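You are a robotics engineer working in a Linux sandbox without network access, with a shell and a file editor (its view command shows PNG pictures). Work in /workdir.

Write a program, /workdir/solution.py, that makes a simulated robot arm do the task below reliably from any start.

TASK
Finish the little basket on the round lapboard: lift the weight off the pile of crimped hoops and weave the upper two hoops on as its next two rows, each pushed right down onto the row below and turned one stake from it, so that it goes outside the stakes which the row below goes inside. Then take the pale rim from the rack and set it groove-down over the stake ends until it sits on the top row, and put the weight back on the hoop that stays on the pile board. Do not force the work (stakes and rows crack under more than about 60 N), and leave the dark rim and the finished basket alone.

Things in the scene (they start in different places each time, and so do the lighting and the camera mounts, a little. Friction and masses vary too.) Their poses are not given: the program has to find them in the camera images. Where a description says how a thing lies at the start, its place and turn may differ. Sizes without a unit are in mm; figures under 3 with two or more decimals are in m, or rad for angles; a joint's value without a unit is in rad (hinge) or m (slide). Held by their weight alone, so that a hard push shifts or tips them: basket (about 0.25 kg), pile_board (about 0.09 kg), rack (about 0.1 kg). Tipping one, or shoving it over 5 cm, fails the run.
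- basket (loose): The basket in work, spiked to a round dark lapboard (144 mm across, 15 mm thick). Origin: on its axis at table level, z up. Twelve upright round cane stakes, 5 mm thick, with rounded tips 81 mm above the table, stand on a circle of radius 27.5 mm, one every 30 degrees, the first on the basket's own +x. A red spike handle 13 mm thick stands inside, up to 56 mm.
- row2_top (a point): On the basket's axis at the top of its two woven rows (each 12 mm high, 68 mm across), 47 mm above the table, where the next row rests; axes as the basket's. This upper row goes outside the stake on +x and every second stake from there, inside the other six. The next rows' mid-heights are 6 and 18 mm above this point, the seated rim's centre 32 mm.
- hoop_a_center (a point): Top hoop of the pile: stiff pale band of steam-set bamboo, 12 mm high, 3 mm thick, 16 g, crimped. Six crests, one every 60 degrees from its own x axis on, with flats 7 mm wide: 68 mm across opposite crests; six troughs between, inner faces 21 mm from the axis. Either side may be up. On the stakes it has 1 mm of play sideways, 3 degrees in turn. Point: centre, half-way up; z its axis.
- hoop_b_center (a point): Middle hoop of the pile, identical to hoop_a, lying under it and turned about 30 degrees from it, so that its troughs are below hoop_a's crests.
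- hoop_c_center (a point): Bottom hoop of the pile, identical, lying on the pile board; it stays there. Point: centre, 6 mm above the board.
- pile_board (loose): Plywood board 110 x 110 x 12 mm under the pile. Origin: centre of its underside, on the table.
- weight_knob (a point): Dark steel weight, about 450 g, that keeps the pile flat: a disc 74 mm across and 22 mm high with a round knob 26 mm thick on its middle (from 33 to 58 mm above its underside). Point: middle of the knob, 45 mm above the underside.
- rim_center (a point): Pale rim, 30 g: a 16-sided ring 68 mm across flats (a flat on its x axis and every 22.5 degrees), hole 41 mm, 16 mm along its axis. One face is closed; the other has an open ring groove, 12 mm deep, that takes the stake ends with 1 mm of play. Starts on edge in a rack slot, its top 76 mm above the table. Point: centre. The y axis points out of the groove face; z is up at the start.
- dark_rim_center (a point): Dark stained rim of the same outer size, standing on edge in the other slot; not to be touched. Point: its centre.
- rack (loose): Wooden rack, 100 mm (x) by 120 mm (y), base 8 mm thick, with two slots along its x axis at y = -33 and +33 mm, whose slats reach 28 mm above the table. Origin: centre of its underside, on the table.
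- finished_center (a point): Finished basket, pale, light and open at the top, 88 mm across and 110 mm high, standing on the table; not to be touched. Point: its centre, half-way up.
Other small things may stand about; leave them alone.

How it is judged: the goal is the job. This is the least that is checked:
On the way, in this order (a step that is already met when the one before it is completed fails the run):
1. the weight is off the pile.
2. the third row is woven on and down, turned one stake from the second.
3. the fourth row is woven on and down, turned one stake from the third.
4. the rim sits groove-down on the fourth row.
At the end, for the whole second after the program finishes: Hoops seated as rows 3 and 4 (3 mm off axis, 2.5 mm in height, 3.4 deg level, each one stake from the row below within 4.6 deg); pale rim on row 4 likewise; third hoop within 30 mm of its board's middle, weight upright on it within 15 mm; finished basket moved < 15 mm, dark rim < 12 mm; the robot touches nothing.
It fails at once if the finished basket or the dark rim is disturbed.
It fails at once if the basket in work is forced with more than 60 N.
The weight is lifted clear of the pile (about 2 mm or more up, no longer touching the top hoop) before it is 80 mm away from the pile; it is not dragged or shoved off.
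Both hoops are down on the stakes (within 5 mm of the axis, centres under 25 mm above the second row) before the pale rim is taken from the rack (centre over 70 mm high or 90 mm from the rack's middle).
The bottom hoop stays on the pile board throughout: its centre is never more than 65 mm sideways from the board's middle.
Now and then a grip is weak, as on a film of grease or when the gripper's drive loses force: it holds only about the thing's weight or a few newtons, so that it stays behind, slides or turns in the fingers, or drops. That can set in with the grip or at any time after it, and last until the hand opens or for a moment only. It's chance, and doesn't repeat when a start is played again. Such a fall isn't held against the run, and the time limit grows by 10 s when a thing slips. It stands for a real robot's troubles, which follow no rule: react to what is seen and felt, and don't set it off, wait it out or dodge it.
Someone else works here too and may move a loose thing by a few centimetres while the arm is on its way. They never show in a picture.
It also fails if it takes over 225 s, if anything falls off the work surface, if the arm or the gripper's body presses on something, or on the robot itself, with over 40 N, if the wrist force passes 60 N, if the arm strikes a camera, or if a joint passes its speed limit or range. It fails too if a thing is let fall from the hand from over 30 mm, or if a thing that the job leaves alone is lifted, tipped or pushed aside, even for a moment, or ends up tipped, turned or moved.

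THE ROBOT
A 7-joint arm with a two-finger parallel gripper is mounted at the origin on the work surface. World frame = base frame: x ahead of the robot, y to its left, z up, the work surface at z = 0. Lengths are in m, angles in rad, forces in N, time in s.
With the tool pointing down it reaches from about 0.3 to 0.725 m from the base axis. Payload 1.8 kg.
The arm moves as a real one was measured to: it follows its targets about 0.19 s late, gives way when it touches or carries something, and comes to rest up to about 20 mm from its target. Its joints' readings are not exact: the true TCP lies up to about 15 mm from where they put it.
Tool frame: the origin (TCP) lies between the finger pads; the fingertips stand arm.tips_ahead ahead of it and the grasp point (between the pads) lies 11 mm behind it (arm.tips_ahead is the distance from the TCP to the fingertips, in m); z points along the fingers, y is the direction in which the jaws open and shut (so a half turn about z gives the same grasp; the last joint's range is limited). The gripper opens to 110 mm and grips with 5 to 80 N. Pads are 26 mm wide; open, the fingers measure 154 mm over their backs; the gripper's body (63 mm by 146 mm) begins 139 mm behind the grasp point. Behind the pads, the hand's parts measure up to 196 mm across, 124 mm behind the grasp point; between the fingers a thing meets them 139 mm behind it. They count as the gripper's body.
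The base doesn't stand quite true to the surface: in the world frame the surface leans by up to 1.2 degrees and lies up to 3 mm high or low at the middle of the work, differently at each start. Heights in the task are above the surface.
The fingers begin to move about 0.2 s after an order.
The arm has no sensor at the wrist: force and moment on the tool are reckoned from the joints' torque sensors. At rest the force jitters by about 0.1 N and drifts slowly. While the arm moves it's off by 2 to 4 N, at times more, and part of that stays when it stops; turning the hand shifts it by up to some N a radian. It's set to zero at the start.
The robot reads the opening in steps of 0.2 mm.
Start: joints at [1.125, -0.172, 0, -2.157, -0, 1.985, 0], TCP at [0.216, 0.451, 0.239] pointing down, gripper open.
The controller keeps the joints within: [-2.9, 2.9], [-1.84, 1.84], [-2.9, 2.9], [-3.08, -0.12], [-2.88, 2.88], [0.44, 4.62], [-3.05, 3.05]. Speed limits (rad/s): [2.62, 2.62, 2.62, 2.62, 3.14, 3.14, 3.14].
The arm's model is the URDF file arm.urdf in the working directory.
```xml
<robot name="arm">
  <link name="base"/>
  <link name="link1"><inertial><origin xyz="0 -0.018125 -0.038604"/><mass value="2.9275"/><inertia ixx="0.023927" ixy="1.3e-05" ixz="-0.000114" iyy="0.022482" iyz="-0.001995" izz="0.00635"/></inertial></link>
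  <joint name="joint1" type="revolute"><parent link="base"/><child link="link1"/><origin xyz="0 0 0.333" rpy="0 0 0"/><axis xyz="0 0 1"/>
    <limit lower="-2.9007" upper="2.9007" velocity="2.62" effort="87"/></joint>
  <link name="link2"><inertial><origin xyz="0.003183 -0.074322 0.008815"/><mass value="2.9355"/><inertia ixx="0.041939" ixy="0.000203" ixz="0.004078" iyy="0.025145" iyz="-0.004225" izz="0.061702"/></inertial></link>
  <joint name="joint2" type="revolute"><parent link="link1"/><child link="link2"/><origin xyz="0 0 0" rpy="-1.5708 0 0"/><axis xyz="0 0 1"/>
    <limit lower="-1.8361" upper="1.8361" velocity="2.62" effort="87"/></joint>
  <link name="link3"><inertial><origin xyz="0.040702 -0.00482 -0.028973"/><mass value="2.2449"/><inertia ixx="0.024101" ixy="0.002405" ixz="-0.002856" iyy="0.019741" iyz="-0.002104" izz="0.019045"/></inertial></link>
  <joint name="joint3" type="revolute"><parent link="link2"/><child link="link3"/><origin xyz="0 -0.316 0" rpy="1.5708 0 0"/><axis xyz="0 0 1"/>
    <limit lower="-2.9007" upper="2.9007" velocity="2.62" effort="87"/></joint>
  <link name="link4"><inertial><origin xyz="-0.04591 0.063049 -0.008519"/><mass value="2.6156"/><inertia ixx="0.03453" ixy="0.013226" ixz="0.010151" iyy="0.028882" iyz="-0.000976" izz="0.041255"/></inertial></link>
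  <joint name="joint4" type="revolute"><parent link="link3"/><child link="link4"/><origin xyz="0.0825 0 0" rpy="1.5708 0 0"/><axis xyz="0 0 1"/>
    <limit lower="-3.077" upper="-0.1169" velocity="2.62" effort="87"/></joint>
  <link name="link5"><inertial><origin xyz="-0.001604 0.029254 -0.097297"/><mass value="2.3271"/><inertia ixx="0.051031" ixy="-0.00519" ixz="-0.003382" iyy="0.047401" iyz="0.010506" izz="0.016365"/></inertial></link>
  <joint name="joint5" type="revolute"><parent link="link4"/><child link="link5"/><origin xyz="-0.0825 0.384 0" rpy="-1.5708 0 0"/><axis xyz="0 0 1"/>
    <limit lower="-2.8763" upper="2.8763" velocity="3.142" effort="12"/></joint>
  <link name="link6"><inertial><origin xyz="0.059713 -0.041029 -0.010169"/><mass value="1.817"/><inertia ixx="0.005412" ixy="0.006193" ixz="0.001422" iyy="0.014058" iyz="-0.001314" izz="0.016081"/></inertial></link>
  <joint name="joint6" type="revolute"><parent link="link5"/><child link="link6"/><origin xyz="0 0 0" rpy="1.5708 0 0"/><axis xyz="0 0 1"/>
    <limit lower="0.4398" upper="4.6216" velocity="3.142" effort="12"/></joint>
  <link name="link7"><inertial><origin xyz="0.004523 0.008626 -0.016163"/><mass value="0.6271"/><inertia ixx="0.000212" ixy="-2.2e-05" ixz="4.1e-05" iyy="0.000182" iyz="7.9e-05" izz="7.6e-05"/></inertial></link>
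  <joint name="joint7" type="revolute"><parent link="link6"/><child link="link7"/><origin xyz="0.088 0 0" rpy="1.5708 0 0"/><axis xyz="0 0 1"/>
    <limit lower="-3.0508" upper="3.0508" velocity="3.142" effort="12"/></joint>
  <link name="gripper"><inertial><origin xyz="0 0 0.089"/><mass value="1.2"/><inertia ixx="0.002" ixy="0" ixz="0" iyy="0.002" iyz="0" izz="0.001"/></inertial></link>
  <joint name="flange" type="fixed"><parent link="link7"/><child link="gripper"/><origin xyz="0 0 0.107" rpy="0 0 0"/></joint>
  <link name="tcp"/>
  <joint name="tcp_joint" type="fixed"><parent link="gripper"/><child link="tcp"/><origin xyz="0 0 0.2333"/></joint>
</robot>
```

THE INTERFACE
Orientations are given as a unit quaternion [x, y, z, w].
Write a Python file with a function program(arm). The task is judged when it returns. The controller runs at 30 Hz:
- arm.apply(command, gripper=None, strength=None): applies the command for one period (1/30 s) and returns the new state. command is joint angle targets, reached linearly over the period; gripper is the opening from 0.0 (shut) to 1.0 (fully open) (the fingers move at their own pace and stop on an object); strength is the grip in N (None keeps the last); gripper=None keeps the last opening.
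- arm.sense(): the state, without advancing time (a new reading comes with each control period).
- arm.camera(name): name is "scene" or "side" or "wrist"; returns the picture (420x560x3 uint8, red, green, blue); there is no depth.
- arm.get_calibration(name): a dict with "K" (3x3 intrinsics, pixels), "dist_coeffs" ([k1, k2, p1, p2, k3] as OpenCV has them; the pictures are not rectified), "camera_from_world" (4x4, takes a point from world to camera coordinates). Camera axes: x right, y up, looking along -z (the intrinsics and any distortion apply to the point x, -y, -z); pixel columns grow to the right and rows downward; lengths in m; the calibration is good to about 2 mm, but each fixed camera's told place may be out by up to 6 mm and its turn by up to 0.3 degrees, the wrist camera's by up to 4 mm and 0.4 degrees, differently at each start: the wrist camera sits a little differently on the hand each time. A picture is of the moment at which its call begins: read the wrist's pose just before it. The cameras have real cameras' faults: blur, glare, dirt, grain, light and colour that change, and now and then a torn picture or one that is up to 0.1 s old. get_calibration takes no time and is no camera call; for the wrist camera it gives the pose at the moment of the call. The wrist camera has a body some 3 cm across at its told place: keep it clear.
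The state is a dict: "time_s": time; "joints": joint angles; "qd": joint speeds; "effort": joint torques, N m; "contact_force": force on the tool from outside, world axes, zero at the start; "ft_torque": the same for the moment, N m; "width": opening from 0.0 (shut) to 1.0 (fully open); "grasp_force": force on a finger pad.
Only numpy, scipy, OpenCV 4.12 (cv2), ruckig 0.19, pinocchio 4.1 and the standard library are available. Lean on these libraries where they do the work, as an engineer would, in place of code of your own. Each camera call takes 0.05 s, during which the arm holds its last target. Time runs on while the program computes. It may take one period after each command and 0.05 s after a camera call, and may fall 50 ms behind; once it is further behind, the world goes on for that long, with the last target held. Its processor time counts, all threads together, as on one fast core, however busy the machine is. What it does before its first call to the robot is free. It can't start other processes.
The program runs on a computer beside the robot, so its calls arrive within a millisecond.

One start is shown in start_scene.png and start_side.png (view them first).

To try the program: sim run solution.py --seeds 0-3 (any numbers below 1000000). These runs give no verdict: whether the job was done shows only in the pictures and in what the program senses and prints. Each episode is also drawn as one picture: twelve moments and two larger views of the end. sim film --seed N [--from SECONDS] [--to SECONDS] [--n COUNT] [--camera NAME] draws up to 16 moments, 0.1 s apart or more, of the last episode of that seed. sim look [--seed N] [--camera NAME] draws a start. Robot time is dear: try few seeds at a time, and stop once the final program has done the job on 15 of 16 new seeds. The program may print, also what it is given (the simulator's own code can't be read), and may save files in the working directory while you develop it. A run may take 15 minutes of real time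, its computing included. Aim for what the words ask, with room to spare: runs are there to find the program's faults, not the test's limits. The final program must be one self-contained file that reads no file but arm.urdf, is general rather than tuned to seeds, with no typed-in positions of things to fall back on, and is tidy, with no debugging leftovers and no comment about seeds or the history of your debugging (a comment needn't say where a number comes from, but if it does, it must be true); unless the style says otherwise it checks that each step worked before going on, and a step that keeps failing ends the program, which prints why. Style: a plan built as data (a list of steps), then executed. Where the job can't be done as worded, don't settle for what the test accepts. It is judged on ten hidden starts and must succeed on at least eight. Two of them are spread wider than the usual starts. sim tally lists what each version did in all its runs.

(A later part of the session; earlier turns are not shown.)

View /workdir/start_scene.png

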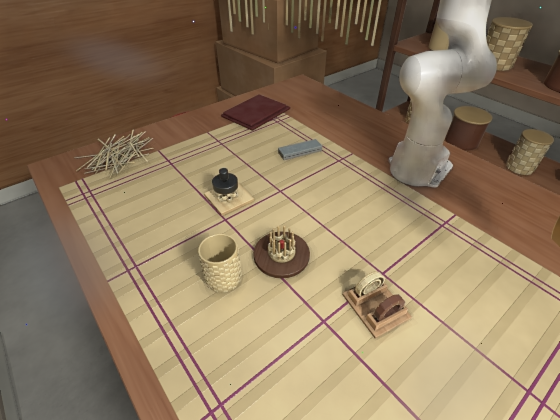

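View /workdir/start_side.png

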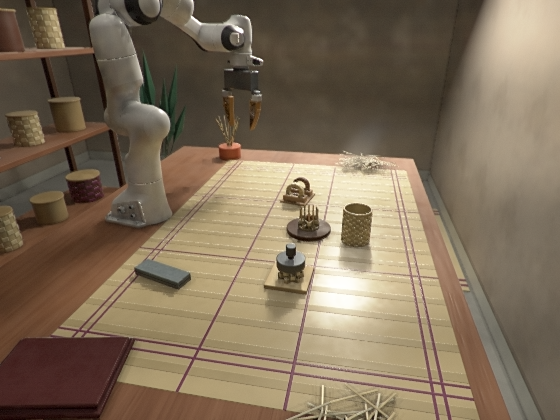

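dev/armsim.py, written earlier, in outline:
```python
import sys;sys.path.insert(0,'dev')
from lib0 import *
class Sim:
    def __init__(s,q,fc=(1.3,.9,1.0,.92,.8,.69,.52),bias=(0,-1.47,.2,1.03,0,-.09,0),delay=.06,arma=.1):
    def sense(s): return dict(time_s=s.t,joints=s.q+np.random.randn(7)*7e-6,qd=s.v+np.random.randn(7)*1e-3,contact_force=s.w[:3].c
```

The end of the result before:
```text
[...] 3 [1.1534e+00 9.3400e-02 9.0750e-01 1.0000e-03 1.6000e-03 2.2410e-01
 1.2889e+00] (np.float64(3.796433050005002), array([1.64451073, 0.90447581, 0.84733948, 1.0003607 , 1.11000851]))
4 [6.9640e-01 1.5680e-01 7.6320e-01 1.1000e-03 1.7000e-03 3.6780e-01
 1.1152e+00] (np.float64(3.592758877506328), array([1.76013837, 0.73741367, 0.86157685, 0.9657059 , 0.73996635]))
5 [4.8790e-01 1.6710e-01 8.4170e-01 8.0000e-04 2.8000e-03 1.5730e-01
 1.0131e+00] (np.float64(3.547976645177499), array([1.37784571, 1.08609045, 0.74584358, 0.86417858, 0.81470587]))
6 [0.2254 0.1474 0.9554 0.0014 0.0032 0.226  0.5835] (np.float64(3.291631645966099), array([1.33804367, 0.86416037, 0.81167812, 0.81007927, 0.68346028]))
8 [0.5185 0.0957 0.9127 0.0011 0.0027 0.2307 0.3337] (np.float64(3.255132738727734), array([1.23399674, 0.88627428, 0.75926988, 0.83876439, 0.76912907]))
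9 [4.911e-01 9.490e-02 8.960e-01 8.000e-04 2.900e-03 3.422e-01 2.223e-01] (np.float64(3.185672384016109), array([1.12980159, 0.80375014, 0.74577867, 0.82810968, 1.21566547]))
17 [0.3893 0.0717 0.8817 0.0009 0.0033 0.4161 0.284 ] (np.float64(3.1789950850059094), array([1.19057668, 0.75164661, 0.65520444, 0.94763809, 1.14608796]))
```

```bash
cd /workdir; cat > dev/a5.py <<'E'
import sys;sys.path.insert(0,'dev')
from armsim import *
from multiprocessing import Pool
FC=np.array([1.25,.9,.8,.85,.7,.72,.5])
def trial(p,seed,verbose=False):
    al,be,ff,e0,v0,kin,vg,kp,vm=p
    rng=np.random.default_rng(seed)
    P=np.array([rng.uniform(.4,.62),rng.uniform(-.3,.3),.12]);yaw=rng.uniform(-.6,.6)
    q=ik(down(P+[.0,.15,.03]),np.array([0,.2,0,-2.1,0,2.3,0]))
    s=Sim(q,fc=FC*rng.uniform(.75,1.3,7),bias=rng.normal(size=7)*[.2,.5,.3,.4,.2,.15,.03],delay=rng.uniform(.075,.095),arma=.03)
    H=[q.copy()]*8;C=[q.copy()]*8;Q=[q.copy()]*3;I=np.zeros(7);fc=FC.copy();st=s.sense();out=[];g=rng.uniform(.9,1.1,2)
    def step(r):
        nonlocal st,I,fc
        H.append(r);qq=st['joints'];Q.append(qq);J=jac(qq);K=np.diag(KQ)+J.T@(KX[:,None]*J)*g[0];B=np.diag(DQ)+J.T@(DX[:,None]*J)*g[1]
        m=.3*H[-7]+.7*H[-8];e=m-qq
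        v=(Q[-1]-Q[-3])*15;a=(Q[-1]-2*Q[-2]+Q[-3])*900
        Mm=pin.crba(M,D,qq);Mm=np.triu(Mm)+np.triu(Mm,1).T
        d=K@(.45*C[-4]+.55*C[-5]-Q[-2])-B@v-Mm@a
        w=1/(1+(np.abs(v).max()/vg)**2)
        mv=np.abs(v)>vm
        inn=w*mv*(d-I-fc*np.sign(v));I+=al*inn;fc+=be*inn*np.sign(v)
        ramp=kin/30*FC*np.clip(e/e0,-1,1)*~mv;I+=ramp
        fc=np.clip(fc,.6*FC,1.5*FC)
        vv=(H[-3]-H[-4])*30
        ep=e+(H[-4]-m)-(H[-4]-m)  
        tau=I+ff*fc*np.clip(vv/v0+e/e0,-1,1)+w*kp*(K@e)
        C.append(r+np.linalg.solve(K,tau))
        st=s.apply(C[-1]);return err(fk(m),fk(st['joints']))
    def go(G,t,w):
        q0=H[-1];q1=ik(G,q0);n=int(t*30);E=[]
        for i in range(1,n+1):
            u=i/n;E.append(step(q0+(q1-q0)*(10*u**3-15*u**4+6*u**5)))
        for i in range(int(w*30)):E.append(step(q1))
        return np.array(E)*np.r_[1e3,1e3,1e3,100,100,100]
    n=lambda E:np.linalg.norm(E,axis=1)
    a=go(down(P,yaw),1.2,.8);out.append(n(a)[-5:].mean())
    P=P+rng.normal(size=3)*.004-[0,0,.02];a=go(down(P,yaw+.05),.6,.7);out.append(n(a)[-5:].mean())
    P=P+rng.normal(size=3)*.001;a=go(down(P,yaw+.04),.3,.7);out.append(n(a)[-5:].mean())
    a=go(down(P-[0,0,.04],yaw+.04),2,.3);out.append(np.linalg.norm(a[:,[0,1,5]],axis=1).max())
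    a=go(down(P-[0,0,.04],yaw+.04),.1,1);out.append(np.abs(np.diff(a,axis=0)).sum())
    return np.array(out)
def cost(p):
    o=np.array([trial(p,s) for s in range(8)]);m=np.sqrt((o**2).mean(0));return m@[.5,1,1,1,.2],m
if __name__=='__main__':
    x=np.log([.15,.05,.95,.0005,.003,.5,.2,.1,.002]);rng=np.random.default_rng(0);best=cost(np.exp(x));print(best)
    with Pool(4) as pool:
        for it in range(24):
            X=x+rng.normal(size=(12,9))*(.45 if it<12 else .25)*np.r_[1,1,.2,np.ones(6)];C=pool.map(cost,np.exp(X));i=np.argmin([c[0] for c in C])
            if C[i][0]<best[0]:best=C[i];x=X[i];print(it,np.exp(x).round(4).tolist(),best,flush=True)
E
OMP_NUM_THREADS=1 timeout 1500 python dev/a5.py
```

```text
(np.float64(2.128999963734649), array([0.42365258, 0.61631562, 0.43750223, 0.66311406, 1.00120883]))
0 [0.1587, 0.0471, 1.0064, 0.0005, 0.0024, 0.5884, 0.3596, 0.1531, 0.0015] (np.float64(1.77090479423383), array([0.63668544, 0.48385792, 0.21305726, 0.57823665, 0.88705125]))
1 [0.1622, 0.0712, 1.0405, 0.0007, 0.0022, 0.3031, 0.5714, 0.0641, 0.0013] (np.float64(1.7700354370102587), array([0.64750674, 0.51735213, 0.30749622, 0.46295854, 0.79237587]))
2 [0.1518, 0.0536, 1.0457, 0.0008, 0.002, 0.2461, 0.9938, 0.039, 0.0021] (np.float64(1.6862255338392755), array([0.62233074, 0.5000522 , 0.32208918, 0.40246029, 0.75229247]))
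3 [0.1327, 0.1384, 1.0134, 0.0005, 0.0018, 0.3997, 0.6517, 0.0938, 0.0014] (np.float64(1.6410226193367508), array([0.55963018, 0.41327581, 0.31418912, 0.48149575, 0.7612343 ]))
5 [0.1289, 0.1082, 1.0425, 0.0004, 0.0014, 0.304, 0.232, 0.0984, 0.0008] (np.float64(1.456129924185485), array([0.55669024, 0.44400556, 0.17956983, 0.37394353, 0.90132941]))
15 [0.0785, 0.0735, 1.0379, 0.0004, 0.0015, 0.2847, 0.1577, 0.0663, 0.0008] (np.float64(1.4489681579598215), array([0.68678374, 0.42706454, 0.21309376, 0.29993125, 0.82743369]))
20 [0.125, 0.0599, 1.0015, 0.0004, 0.0025, 0.1809, 0.1277, 0.0915, 0.0007] (np.float64(1.3585153215975703), array([0.55530424, 0.41585538, 0.21175005, 0.31647173, 0.68393018]))
```

```bash
cd /workdir; cat > dev/a6.py <<'E'
import pickle,numpy as np,cv2
Z=lambda i,f:cv2.resize(i[...,::-1],None,fx=f,fy=f,interpolation=cv2.INTER_CUBIC)
T=[Z(pickle.load(open(f'dev/data/s{s}.pkl','rb'))['wrist'][1][0][205:335,130:420],2) for s in range(15)]
cv2.imwrite('m.png',np.vstack([np.hstack(T[i:i+3]) for i in range(0,15,3)]))
log,pics=pickle.load(open('dev/data/p1.pkl','rb'))
w=[p[4] for p in pics if p[1]=='wrist']
a=Z(w[4][210:390,20:230],4);b=Z(w[10][210:390,170:380],4);c=Z(w[2][0:144,50:218],5);d=Z(w[3][0:144,10:178],5)
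cv2.imwrite('m2.png',np.vstack([np.hstack([a,b]),np.hstack([c,d])]))
E
python dev/a6.py
```

View /workdir/m.png

View /workdir/m2.png

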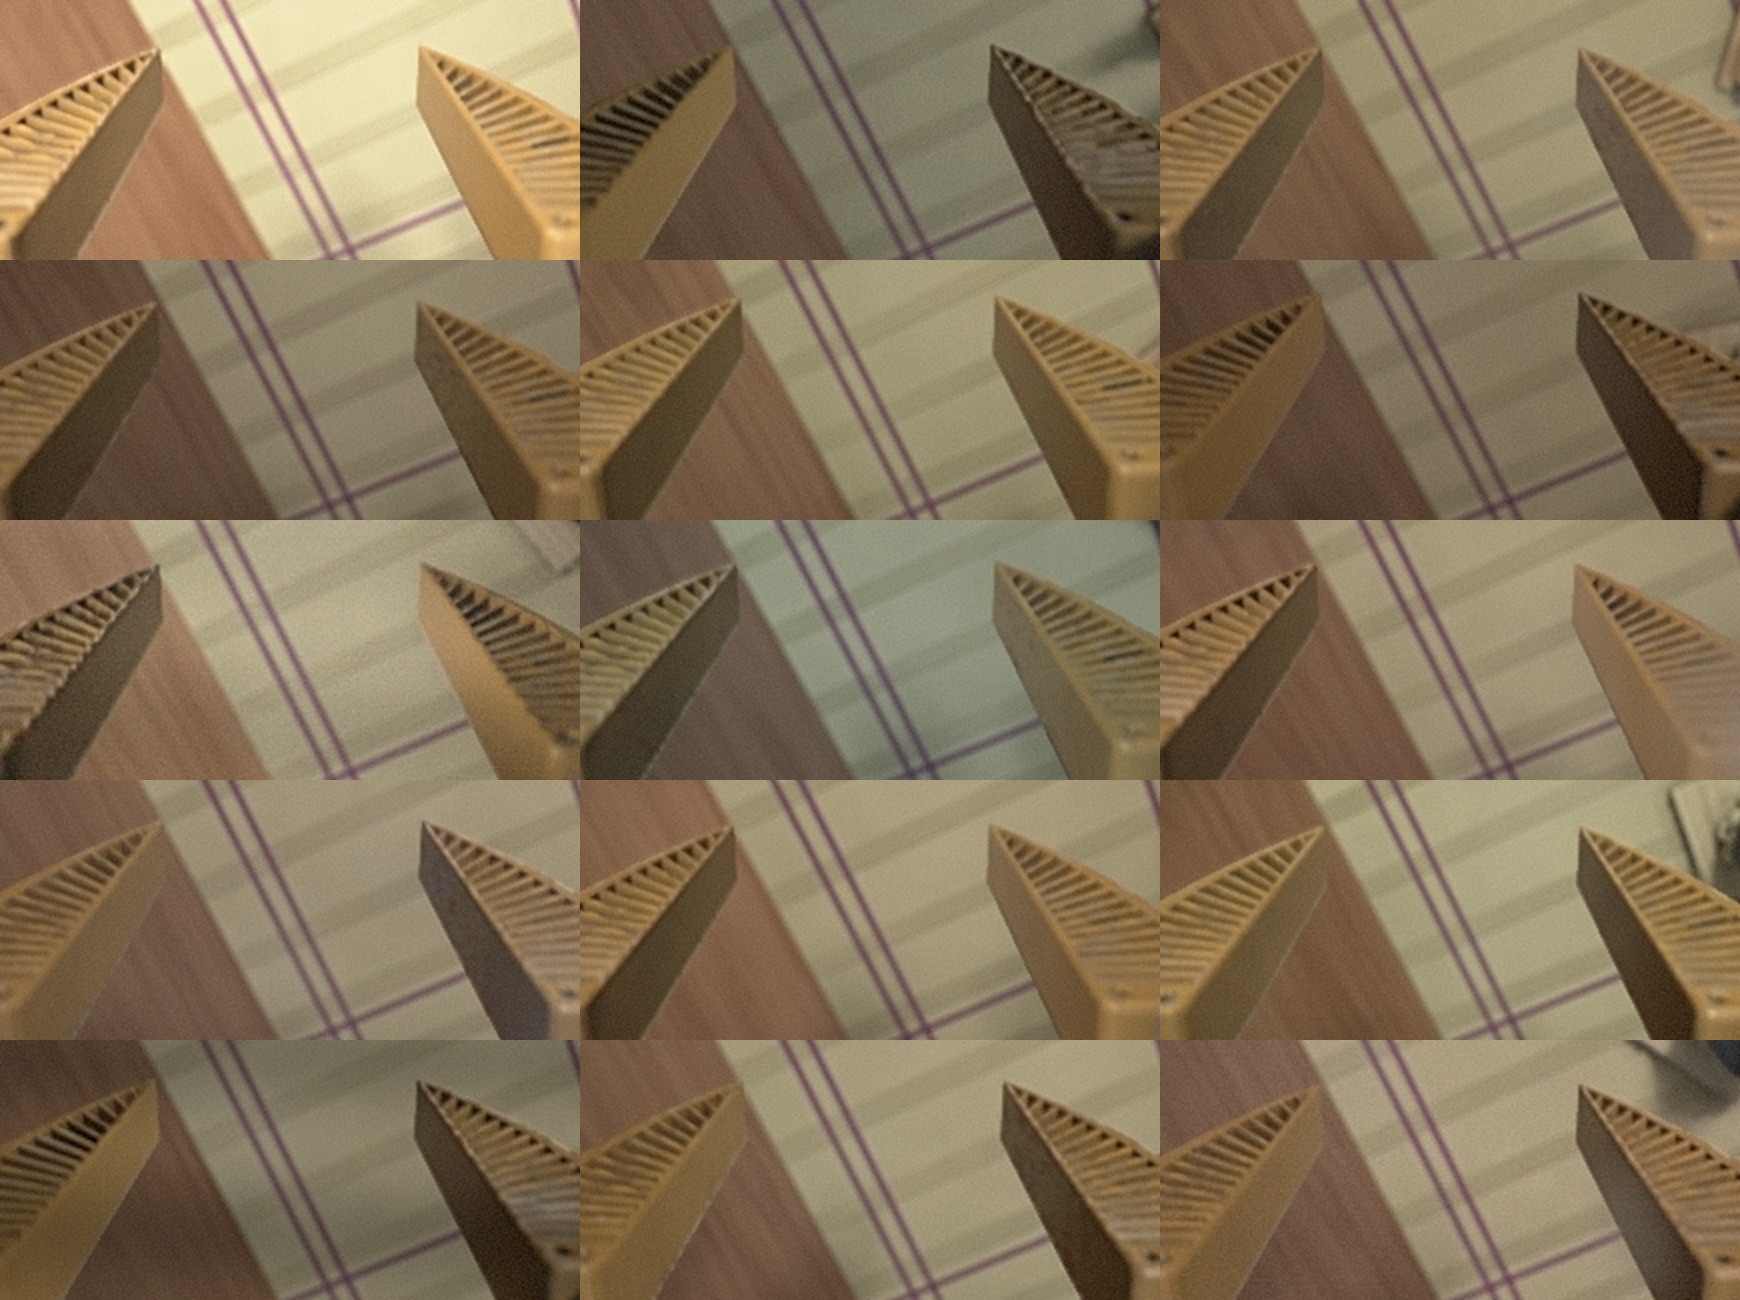

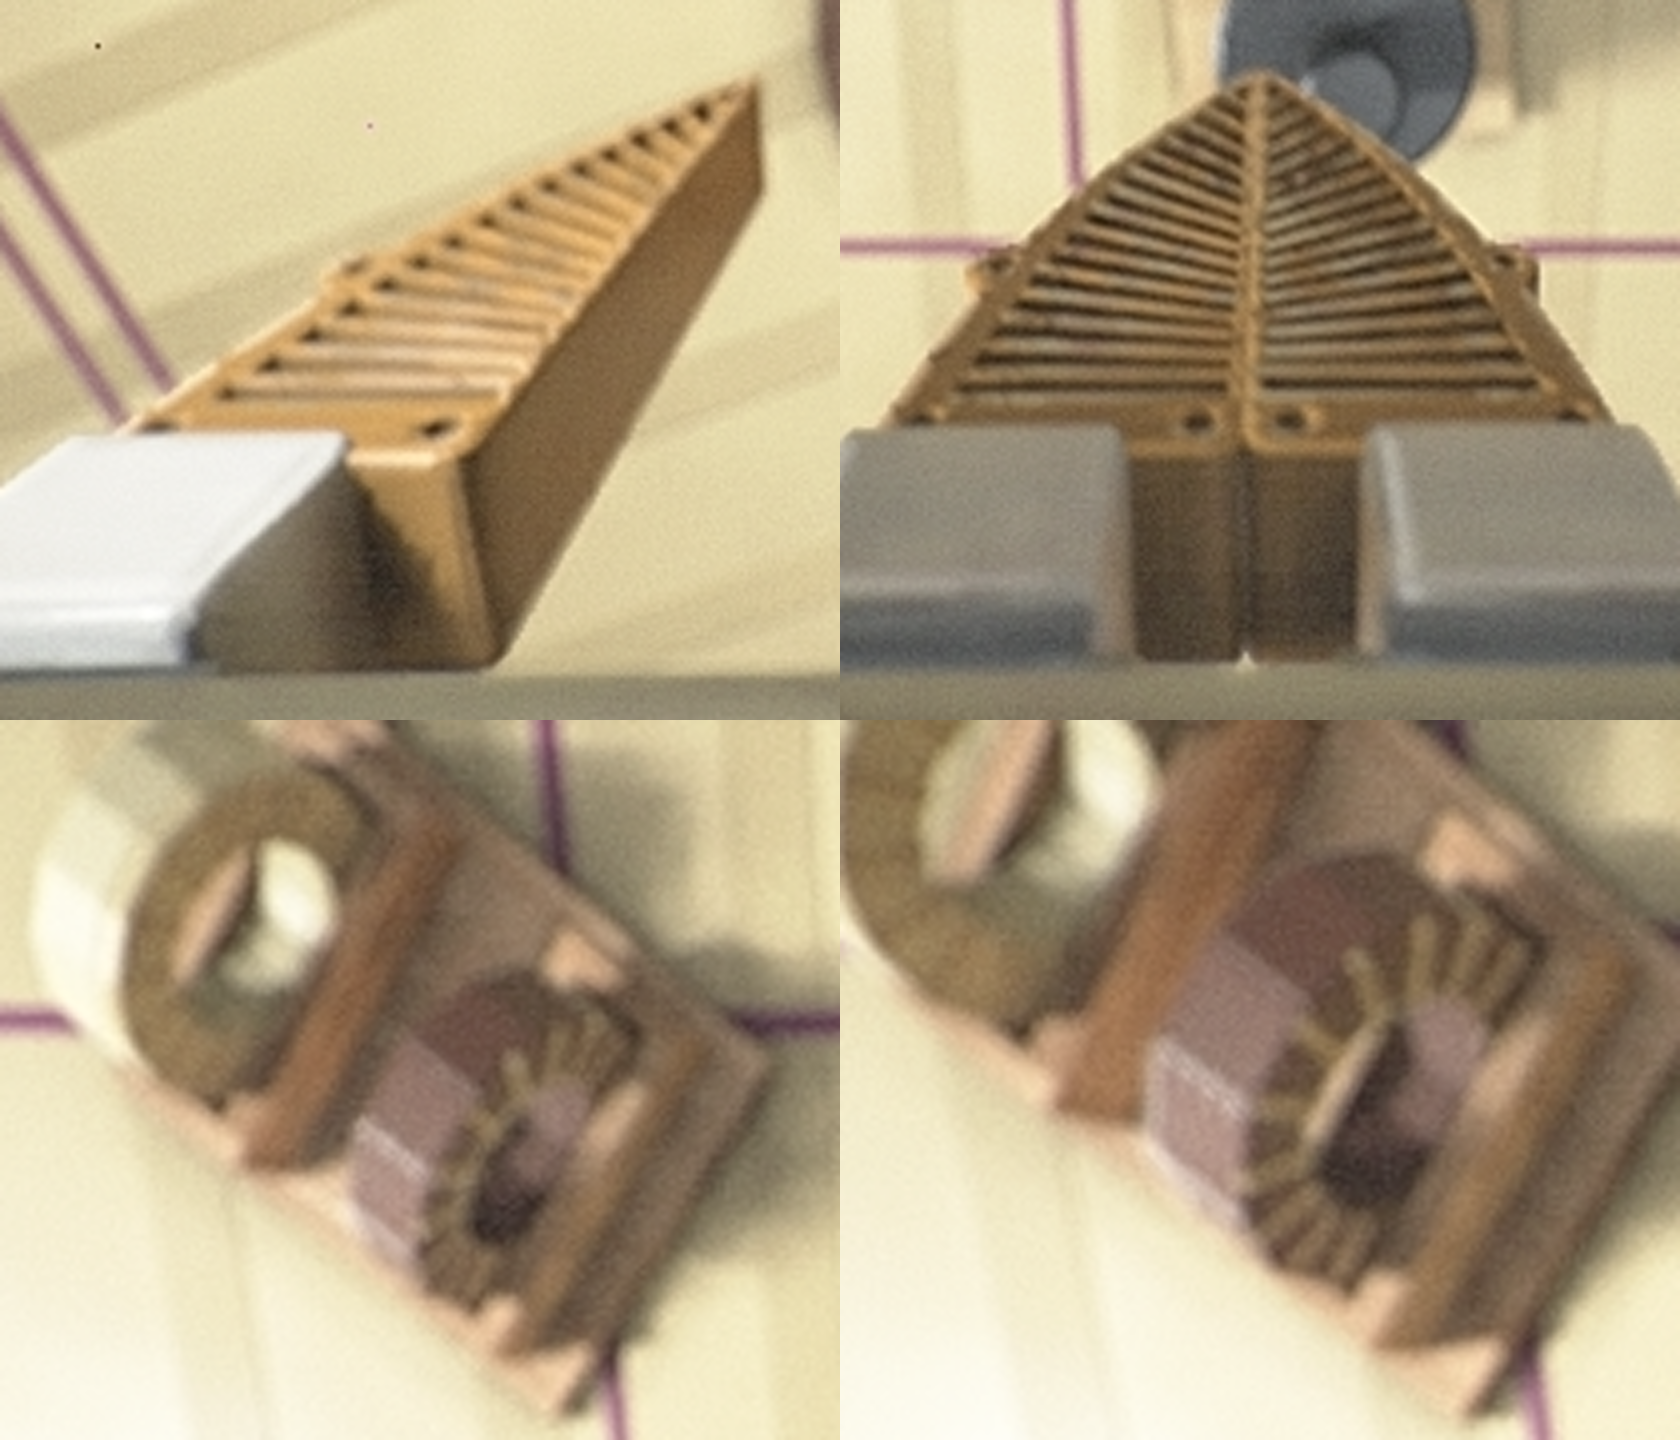

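```bash
mkdir -p /workdir/src; cd /workdir; cat > src/10_head.py <<'E'
"""Weave two hoops and a rim onto a basket, then put the weight back on the pile.

The fixed cameras tell roughly where things are.  The wrist camera measures them: a
drawing of each thing's known shape is fitted to the picture, with the colours of its
faces left free.  A part in the hand and the basket under it are fitted in the same
picture, so that the errors of the arm and of the camera mount cancel.  Heights are
confirmed by touch.  The job itself is the list PLAN at the end of the file.

Lengths are in m, except in the shapes, which are given in mm.
"""
from collections import deque, namedtuple
from functools import lru_cache

import cv2
import numpy as np
import pinocchio as pin
from scipy import ndimage, optimize, sparse

cv2.setNumThreads(1)

MM = 1e-3
DEG = np.pi / 180
UP = np.array([0.0, 0.0, 1.0])


class StepFailed(Exception):
    """A step did not work this time; it may be tried again."""


# --------------------------------------------------------------------------- poses

def turn(axis, angle):
    return pin.exp3(np.asarray(axis, float) * angle)


def pose(position=(0, 0, 0), rotation=np.eye(3)):
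    T = np.eye(4)
    T[:3, :3], T[:3, 3] = rotation, position
    return T


def upright(position, yaw=0.0):
    return pose(position, turn(UP, yaw))


def tool_down(position, yaw):
    return pose(position, turn(UP, yaw) @ np.diag([1.0, -1.0, -1.0]))


def nudged(T, step):
    """T shifted by step[:3] and turned about its own origin by step[3:], in world axes."""
    return pose(T[:3, 3] + step[:3], pin.exp3(np.asarray(step[3:], float)) @ T[:3, :3])


def shifted(T, shift):
    return pose(T[:3, 3] + shift, T[:3, :3])


def difference(A, B):
    """The step for which nudged(A, step) is B."""
    return np.r_[B[:3, 3] - A[:3, 3], pin.log3(B[:3, :3] @ A[:3, :3].T)]


def carry(T, points):
    return points @ T[:3, :3].T + T[:3, 3]


def yaw_of(T):
    return np.arctan2(T[1, 0], T[0, 0])


def tilt_of(T):
    return np.arccos(np.clip(T[2, 2], -1, 1))


def wrap(angle, period):
    return (angle + period / 2) % period - period / 2


def apart(a, b):
    return float(np.hypot(a[0] - b[0], a[1] - b[1]))


def heading(angle):
    return np.array([np.cos(angle), np.sin(angle), 0.0])

E
cat > src/20_shapes.py <<'E'

# --------------------------------------------------------------------------- shapes

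class Shape:
    """Flat four-cornered faces.  Faces of one `paint` share a colour that depends on
    their normal; faces of a higher `layer` are drawn over those of a lower one."""

    def __init__(self):
        self.quads, self.normals = np.zeros((0, 4, 3)), np.zeros((0, 3))
        self.paints, self.layers = [], np.zeros(0)

    def add(self, quads, paint, layer):
        normals = np.cross(quads[:, 2] - quads[:, 0], quads[:, 3] - quads[:, 1])
        self.normals = np.r_[self.normals, normals / np.linalg.norm(normals, axis=1)[:, None]]
        self.quads = np.r_[self.quads, quads * MM]
        self.paints += [paint] * len(quads)
        self.layers = np.r_[self.layers, np.full(len(quads), layer)]

    def band(self, a, za, b, zb, paint, layer):
        """The strip between outline a at height za and outline b at height zb."""
        a, b = np.c_[a, np.full(len(a), za)], np.c_[b, np.full(len(b), zb)]
        self.add(np.stack([a, np.roll(a, -1, 0), np.roll(b, -1, 0), b], 1), paint, layer)

    def prism(self, outline, z0, z1, paint, hole=None, top=None):
        self.band(outline, z0, outline, z1, paint + " side", z1)
        if hole is None:
            hole = np.tile(outline.mean(0), (len(outline), 1))
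        else:
            self.band(hole, z1, hole, z0, paint + " inside", z1)
        self.band(outline, z1, hole, z1, (top or paint) + " top", z1 + 0.1)

    def include(self, other, T, layer, prefix=""):
        self.add(carry(T, other.quads) / MM, "", layer)
        self.paints[-len(other.quads):] = [prefix + paint for paint in other.paints]


def circle(radius, corners=32, centre=(0, 0)):
    """A polygon with a flat on +x and the area of the circle."""
    angles = (np.arange(corners) + 0.5) * 2 * np.pi / corners
    radius *= np.sqrt(2 * np.pi / corners / np.sin(2 * np.pi / corners))
    return centre + radius * np.c_[np.cos(angles), np.sin(angles)]


def rectangle(x0, x1, y0, y1):
    return np.array([[x0, y0], [x1, y0], [x1, y1], [x0, y1]], float)


def add_hoop(shape, z0, yaw, paint):
    def outline(crest, crest_half, trough, trough_half):
        return np.vstack([np.array([[r, -half], [r, half]]) @ turn(UP, yaw + k * 30 * DEG)[:2, :2].T
                          for k in range(12)
                          for r, half in [(trough, trough_half) if k % 2 else (crest, crest_half)]])
    shape.prism(outline(34, 4.3, 24, 1.4), z0, z0 + 12, paint, hole=outline(31, 2.6, 21, 2.6))


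@lru_cache(None)
def hoop_shape(count=1):
    """A pile of hoops; the origin is the centre of the top one, a crest on +x."""
    shape = Shape()
    for k in range(count):
        add_hoop(shape, -6 - 12 * k, 30 * DEG * k, f"hoop{k}")
    return shape


@lru_cache(None)
def rim_shape():
    """The origin is the centre; the groove opens towards -z."""
    shape = Shape()
    outer, groove_out, groove_in, hole = (circle(r * 1.0065, 16) for r in (34, 31, 24, 20.5))
    shape.band(outer, -8, outer, 8, "rim side", 0)
    shape.band(hole, 8, hole, -8, "rim inside", 0)
    shape.band(outer, 8, hole, 8, "closed top", 0.1)
    shape.band(groove_out, -8, outer, -8, "lip top", 0.1)
    shape.band(groove_in, -8, groove_out, -8, "groove top", 0.1)
    shape.band(hole, -8, groove_in, -8, "lip top", 0.1)
    return shape


@lru_cache(None)
def basket_shape(rows, rim=False):
    """The origin is on the axis at the height of the stake tips; row 2 has a crest on +x."""
    shape = Shape()
    shape.prism(circle(72, 48), -81, -66, "lapboard")
    shape.prism(circle(34), -66, -58, "base")
    levels = [-58 + 12 * k for k in range(rows + 1)]
    for k, z in enumerate(levels[:-1]):
        add_hoop(shape, z, 30 * DEG * (k + 1), "row" if k == rows - 1 else "lower row")
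    for z0, z1 in zip(levels, levels[1:] + [-1.5]):
        if z0 < -25:
            shape.prism(circle(6.5, 8), z0, min(z1, -25), "handle")
        for k in range(0 if rim and z1 > -10 else 12):
            stake = circle(2.5, 6, 27.5 * heading(k * 30 * DEG)[:2])
            shape.band(stake, z0, stake, z1, "stake side" if z1 > -10 else "woven stake top", z1)
            if z1 > -10:
                tip = circle(0.1, 6, stake.mean(0))
                shape.band(stake, z1, tip, 0, "tip top", 0)
    if rim:
        shape.include(rim_shape(), pose((0, 0, -2 * MM)), 0)
        shape.layers[-len(rim_shape().layers):] += 1 + rim_shape().layers
    return shape


@lru_cache(None)
def weight_shape():
    """The origin is the middle of the knob."""
    shape = Shape()
    shape.prism(circle(37), -45, -23, "disc")
    shape.prism(circle(8, 8), -23, -12, "knob")
    shape.prism(circle(13, 16), -12, 13, "knob")
    return shape


@lru_cache(None)
def board_shape():
    """The origin is the middle of the top."""
    shape = Shape()
    shape.prism(rectangle(-55, 55, -55, 55), -12, 0, "board")
    return shape


@lru_cache(None)
def rack_shape(groove=-1):
    """The rack with both rims.  The origin is the pale rim's centre and the dark rim is
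    towards -y; `groove` is the sign of the y direction in which the grooves open."""
    shape = Shape()
    shape.prism(rectangle(-50, 50, -93, 27), -42, -34, "rack")
    on_edge = turn((1, 0, 0), groove * np.pi / 2)
    for y, name in ((0, "pale "), (-66, "dark ")):
        slats = Shape()
        for side in (-1, 1):
            for x in range(-45, 45, 15):
                slats.prism(rectangle(x, x + 15, y + 12 * side - 2.5, y + 12 * side + 2.5), -34, -14, "slat")
        shape.include(slats, np.eye(4), 0)
        shape.include(rim_shape(), pose((0, y * MM, 0), on_edge), 0, name)
    return shape

E
cat > src/30_vision.py <<'E'

# --------------------------------------------------------------------------- pictures

class View:
    """An undistorted picture and the pose of its camera (x right, y down, z ahead)."""

    def __init__(self, image, K, camera, blur):
        self.image, self.K, self.camera, self.blur = image, K, camera, blur
        self.clear = np.ones(image.shape[:2], np.uint8)

    def project(self, points):
        local = (points - self.camera[:3, 3]) @ self.camera[:3, :3]
        return local[..., :2] / np.maximum(local[..., 2:], 0.01) * np.diag(self.K)[:2] + self.K[:2, 2]

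    def hide(self, points, margin):
        """Leave out the part of the picture that the hull of these points covers."""
        hull = cv2.convexHull(self.project(points).round().astype(np.int32))
        cv2.fillConvexPoly(self.clear, hull, 0)
        cv2.polylines(self.clear, [hull], True, 0, 2 * margin)

    def sample(self, points):
        pixels = self.project(points).astype(np.float32)
        return cv2.remap(self.image, pixels, None, cv2.INTER_LINEAR, borderMode=cv2.BORDER_REPLICATE)


# A shape at an expected pose, with the standard deviations of that pose (as for `nudged`).
Body = namedtuple("Body", "shape pose doubt")
Fit = namedtuple("Fit", "poses misfit doubts")


def doubt(side, height, tilt, yaw):
    return np.array([side * MM, side * MM, height * MM, tilt * DEG, tilt * DEG, yaw * DEG])


class Matcher:
    """Compares drawings of bodies (the later over the earlier) with one part of a view."""

    FINE = 3            # drawn pixels per picture pixel, each way
    PATCH = 25          # picture pixels that count as one independent measurement

    def __init__(self, view, bodies, margin=5, blur=0.0, focus=None):
        self.view, self.bodies = view, bodies
        region = np.zeros_like(view.clear)
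        for body in focus or bodies:
            corners = view.project(carry(body.pose, body.shape.quads.reshape(-1, 3)))
            hull = cv2.convexHull(corners.round().astype(np.int32))
            cv2.fillConvexPoly(region, hull, 1)
            cv2.polylines(region, [hull], True, 1, 2 * margin)
        region &= view.clear
        if region.sum() < 300:
            raise StepFailed("the thing to be measured is out of sight")
        x, y, w, h = cv2.boundingRect(region)
        self.corner, self.size = np.array([x, y]), (w, h)
        self.inside = np.flatnonzero(region[y:y + h, x:x + w])
        self.mask = region[y:y + h, x:x + w, None].astype(np.float32)
        self.extra_blur, self.shade = blur, 5.0 + 2 * blur
        self.cover = self.smooth(self.mask, self.shade) + 1e-6
        self.picture = self.detail(view.image[y:y + h, x:x + w], blur)
        self.table = self.paint_table()

    def paint_table(self):
        """One row per face (the first is the background), one column per free colour."""
        columns = []
        for index, body in enumerate(self.bodies):
            paints = np.array(body.shape.paints)
            normals = body.shape.normals
            for paint in sorted(set(body.shape.paints)):
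                chosen = (paints == paint).astype(np.float32)
                terms = [chosen]
                if not paint.endswith("top"):
                    terms += [chosen * n for n in normals.T if np.ptp(n[chosen > 0]) > 0.5]
                columns += [(index, term) for term in terms]
        starts = np.cumsum([1] + [len(body.shape.quads) for body in self.bodies])
        table = np.zeros((starts[-1], len(columns)), np.float32)
        for column, (index, term) in enumerate(columns):
            table[starts[index]:starts[index + 1], column] = term
        return table

    @staticmethod
    def smooth(image, sigma):
        if sigma <= 0:
            return image
        if sigma > 3:
            box = int(sigma * 1.22) * 2 + 1
            for _ in range(2):
                image = cv2.blur(image, (box, box), borderType=cv2.BORDER_CONSTANT).reshape(image.shape)
            return image
        return cv2.GaussianBlur(image, (int(2.5 * sigma + 0.5) * 2 + 1,) * 2, sigma).reshape(image.shape)

    def detail(self, image, blur):
        """The region's pixels without the slow changes that light and shadow make."""
        image = self.smooth(image, blur)
        image = image - self.smooth(image * self.mask, self.shade) / self.cover
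        return image.reshape(-1, image.shape[2])[self.inside]

    def draw(self, poses):
        """The share that each face has in each pixel, as a sparse matrix."""
        (w, h), n = self.size, self.FINE
        faces = np.zeros((h * n, w * n), np.uint16)
        first = 1
        for body, T in zip(self.bodies, poses):
            shape = body.shape
            eye = (self.view.camera[:3, 3] - T[:3, 3]) @ T[:3, :3]
            rays = shape.quads.mean(1) - eye
            seen = np.flatnonzero((rays * shape.normals).sum(1) < 0)
            seen = seen[np.lexsort((-(rays[seen] ** 2).sum(1), shape.layers[seen]))]
            pixels = (self.view.project(carry(T, shape.quads[seen])) - self.corner + 0.5) * n - 0.5
            for face, corners in zip((seen + first).tolist(), (pixels * 16).round().astype(np.int32)):
                cv2.fillConvexPoly(faces, corners, face, cv2.LINE_8, 4)
            first += len(shape.quads)
        faces = faces.reshape(h, n, w, n).transpose(0, 2, 1, 3).ravel()
        return sparse.csr_matrix((np.full(faces.size, 1 / n ** 2, np.float32), faces,
                                  np.arange(0, faces.size + 1, n * n)), (w * h, first))

    def render(self, shares, table):
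        image = (shares @ table).reshape(self.size[1], self.size[0], -1)
        return self.detail(image, np.hypot(self.view.blur, self.extra_blur))

    @staticmethod
    def regress(basis, values, weights):
        weighted = basis * weights[:, None]
        gram = (weighted.T @ basis).astype(float) + 0.02 * np.eye(basis.shape[1])
        return np.linalg.solve(gram, weighted.T @ values).astype(np.float32)

    def misfit(self, poses):
        """The share of the picture's detail that the drawing cannot explain."""
        basis = self.render(self.draw(poses), self.table)
        rest = self.picture - basis @ self.regress(basis, self.picture, np.ones(len(basis), np.float32))
        return float((rest ** 2).sum() / (self.picture ** 2).sum())

    def refine(self, poses, rounds=5):
        """Robust Gauss-Newton on the poses; the colours are solved for in each round."""
        poses = list(poses)
        free = [(index, axis) for index, body in enumerate(self.bodies)
                for axis in range(6) if body.doubt[axis] > 0]
        prior = np.array([self.bodies[index].doubt[axis] for index, axis in free]) ** -2.0
        weights, slopes = np.ones(len(self.picture), np.float32), None
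        for _ in range(rounds):
            shares = self.draw(poses)
            basis = self.render(shares, self.table)
            for _ in range(2):
                colours = self.regress(basis, self.picture, weights)
                rest = self.picture - basis @ colours
                spread = (rest.T * weights) @ rest / weights.sum() + 0.5 * np.eye(3)
                whiten = np.linalg.cholesky(np.linalg.inv(spread)).astype(np.float32)
                weights = 1 / (1 + ((rest @ whiten) ** 2).sum(1) / 12)
            if slopes is None:
                slopes = self.slopes(poses, free, self.table @ colours)
            J = (slopes @ whiten).transpose(1, 0, 2).reshape(len(rest), -1)
            J = (J - basis @ self.regress(basis, J, weights)).reshape(len(rest), len(free), 3)
            J = (J * np.sqrt(weights)[:, None, None]).transpose(1, 0, 2).reshape(len(free), -1).astype(float)
            error = (rest @ whiten * np.sqrt(weights)[:, None]).ravel()
            off = np.array([difference(self.bodies[index].pose, poses[index])[axis] for index, axis in free])
            covariance = np.linalg.inv(J @ J.T / self.PATCH + np.diag(prior))
            steps = np.zeros((len(poses), 6))
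            steps[tuple(zip(*free))] = covariance @ (J @ error / self.PATCH - prior * off)
            poses = [nudged(T, step) for T, step in zip(poses, steps)]
            size = np.abs(steps * [1, 1, 0.3, 0.02, 0.02, 0.03]).max()
            if size < 0.04 * MM:
                break
            if size > 0.8 * MM:
                slopes = None
        doubts = np.zeros((len(poses), 6))
        doubts[tuple(zip(*free))] = np.sqrt(np.diag(covariance))
        return Fit(poses, float((rest ** 2).sum() / (self.picture ** 2).sum()), doubts)

    def slopes(self, poses, free, face_colours):
        """How the drawing changes with each free coordinate."""
        slopes = []
        for index, axis in free:
            size = (0.4 * MM, 0.4 * MM, 1.2 * MM, 1.2 * DEG, 1.2 * DEG, 0.8 * DEG)[axis]
            ends = [self.draw(poses[:index] + [nudged(poses[index], np.eye(6)[axis] * end)] + poses[index + 1:])
                    @ face_colours for end in (size, -size)]
            change = ((ends[0] - ends[1]) / np.float32(2 * size)).reshape(self.size[1], self.size[0], 3)
            slopes.append(self.detail(change, np.hypot(self.view.blur, self.extra_blur)))
        return np.array(slopes)

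E
cat > dev/viz.py <<'E'
import os
os.environ['OMP_NUM_THREADS']=os.environ['OPENBLAS_NUM_THREADS']='1'
import pickle,numpy as np,cv2,time,glob
np.set_printoptions(precision=2,suppress=True,linewidth=170)
for f in sorted(glob.glob('/workdir/src/*.py')): exec(compile(open(f).read(),f,'exec'))
def mkview(img,cal,blur=1.2):
    K=np.array(cal['K']);im=cv2.undistort(img,K,np.array(cal['dist_coeffs'])).astype(np.float32)
    return View(im,K,np.linalg.inv(cal['camera_from_world'])@np.diag([1,-1,-1,1.]),blur)
def show(m,poses,S=480):
    sh=m.draw(poses);b=m.render(sh,m.table);c=m.regress(b,m.picture,np.ones(len(b),'f'))
    w,h=m.size;x,y=m.corner;f=S/max(w,h)
    def im(v):
        o=np.zeros((w*h,3),'f');o[m.inside]=v;return (o.reshape(h,w,3)*1.6+128)
    raw=m.view.image[y:y+h,x:x+w];raw=(raw-raw.min())*255/np.ptp(raw)
    T=[cv2.resize(np.clip(i,0,255).astype(np.uint8)[...,::-1],None,fx=f,fy=f,interpolation=cv2.INTER_CUBIC) for i in (raw,im(m.picture),im(b@c),im(m.picture-b@c))]
    return np.hstack([np.pad(t[:S,:S],((0,max(0,S-t.shape[0])),(0,max(0,S-t.shape[1])),(0,0))) for t in T])
def P(T): return np.r_[T[:3,3]*1e3,T[:2,2]/DEG,yaw_of(T)/DEG]
E
cat > dev/t1.py <<'E'
exec(open('dev/viz.py').read())
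log,pics=pickle.load(open('dev/data/p1.pkl','rb'))
w=[p for p in pics if p[1]=='wrist'];rows=[]
for i in (2,3,4,5,6):
    v=mkview(w[i][4],w[i][3]);b=Body(basket_shape(2),upright((.44,.06,.081)),doubt(20,8,0,0))
    t=time.time();f=Matcher(v,[b],10,2.5).refine([b.pose],8);t1=time.time()-t
    b=Body(b.shape,f.poses[0],doubt(5,8,1.5,10));m=Matcher(v,[b])
    sc=[m.misfit([nudged(b.pose,[0,0,0,0,0,a*DEG])]) for a in range(0,60,5)];t2=time.time()-t
    b=Body(b.shape,nudged(b.pose,[0,0,0,0,0,np.argmin(sc)*5*DEG]),b.doubt);m=Matcher(v,[b]);f=m.refine([b.pose],8)
    print(P(f.poses[0]),round(f.misfit,3),f.doubts[0]/doubt(1,1,1,1),np.array(sc)*100,np.array([t1,t2,time.time()-t]))
    r=[]
    for bl in (.8,1.1,1.4,1.7,2.): v.blur=bl;r.append(m.misfit(f.poses))
    print(np.array(r)*100);v.blur=1.2
    rows.append(show(m,f.poses))
cv2.imwrite('m.png',np.vstack(rows[1:]))
E
python dev/t1.py
```

View /workdir/m.png

```text
[438.27  59.19  75.75  -3.57   1.23  40.14] 0.733 [0.46 0.34 1.27 0.45 0.52 0.44] [90.05 87.17 84.49 84.11 84.9  87.83 87.8  83.75 80.07 81.79 84.95 88.75] [0.14 0.24 0.34]
[76.34 73.44 70.77 68.55 66.69]
[440.06  59.27  81.93  -2.2    0.04  40.68] 0.799 [0.37 0.27 1.07 0.39 0.42 0.39] [91.99 89.57 86.53 90.06 91.02 91.43 91.93 90.22 85.79 88.18 90.03 90.91] [0.16 0.29 0.41]
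[83.05 80.53 77.97 75.63 73.46]
[440.06  58.61  77.71  -0.81  -1.33  39.19] 0.931 [0.37 0.47 1.31 0.55 0.48 0.48] [94.36 93.7  93.58 96.02 95.37 94.72 95.38 93.73 92.96 94.62 93.84 93.8 ] [0.14 0.24 0.38]
[94.13 93.25 92.37 91.57 90.78]
[440.12  62.24  76.57  -1.12   0.76  -0.49] 0.914 [0.42 0.54 1.48 0.66 0.56 0.6 ] [92.2  93.11 92.87 93.08 93.13 93.85 93.28 92.95 92.25 92.88 93.63 93.14] [0.12 0.22 0.35]
[92.6  91.61 90.74 90.07 89.5 ]
[440.46  57.92  82.27  -4.13   0.63  39.61] 0.609 [0.37 0.3  1.04 0.37 0.39 0.41] [86.28 82.99 80.   80.68 81.67 85.2  85.5  80.89 76.61 78.35 81.56 85.08] [0.12 0.18 0.32]
[65.79 61.36 57.56 54.74 52.8 ]
```

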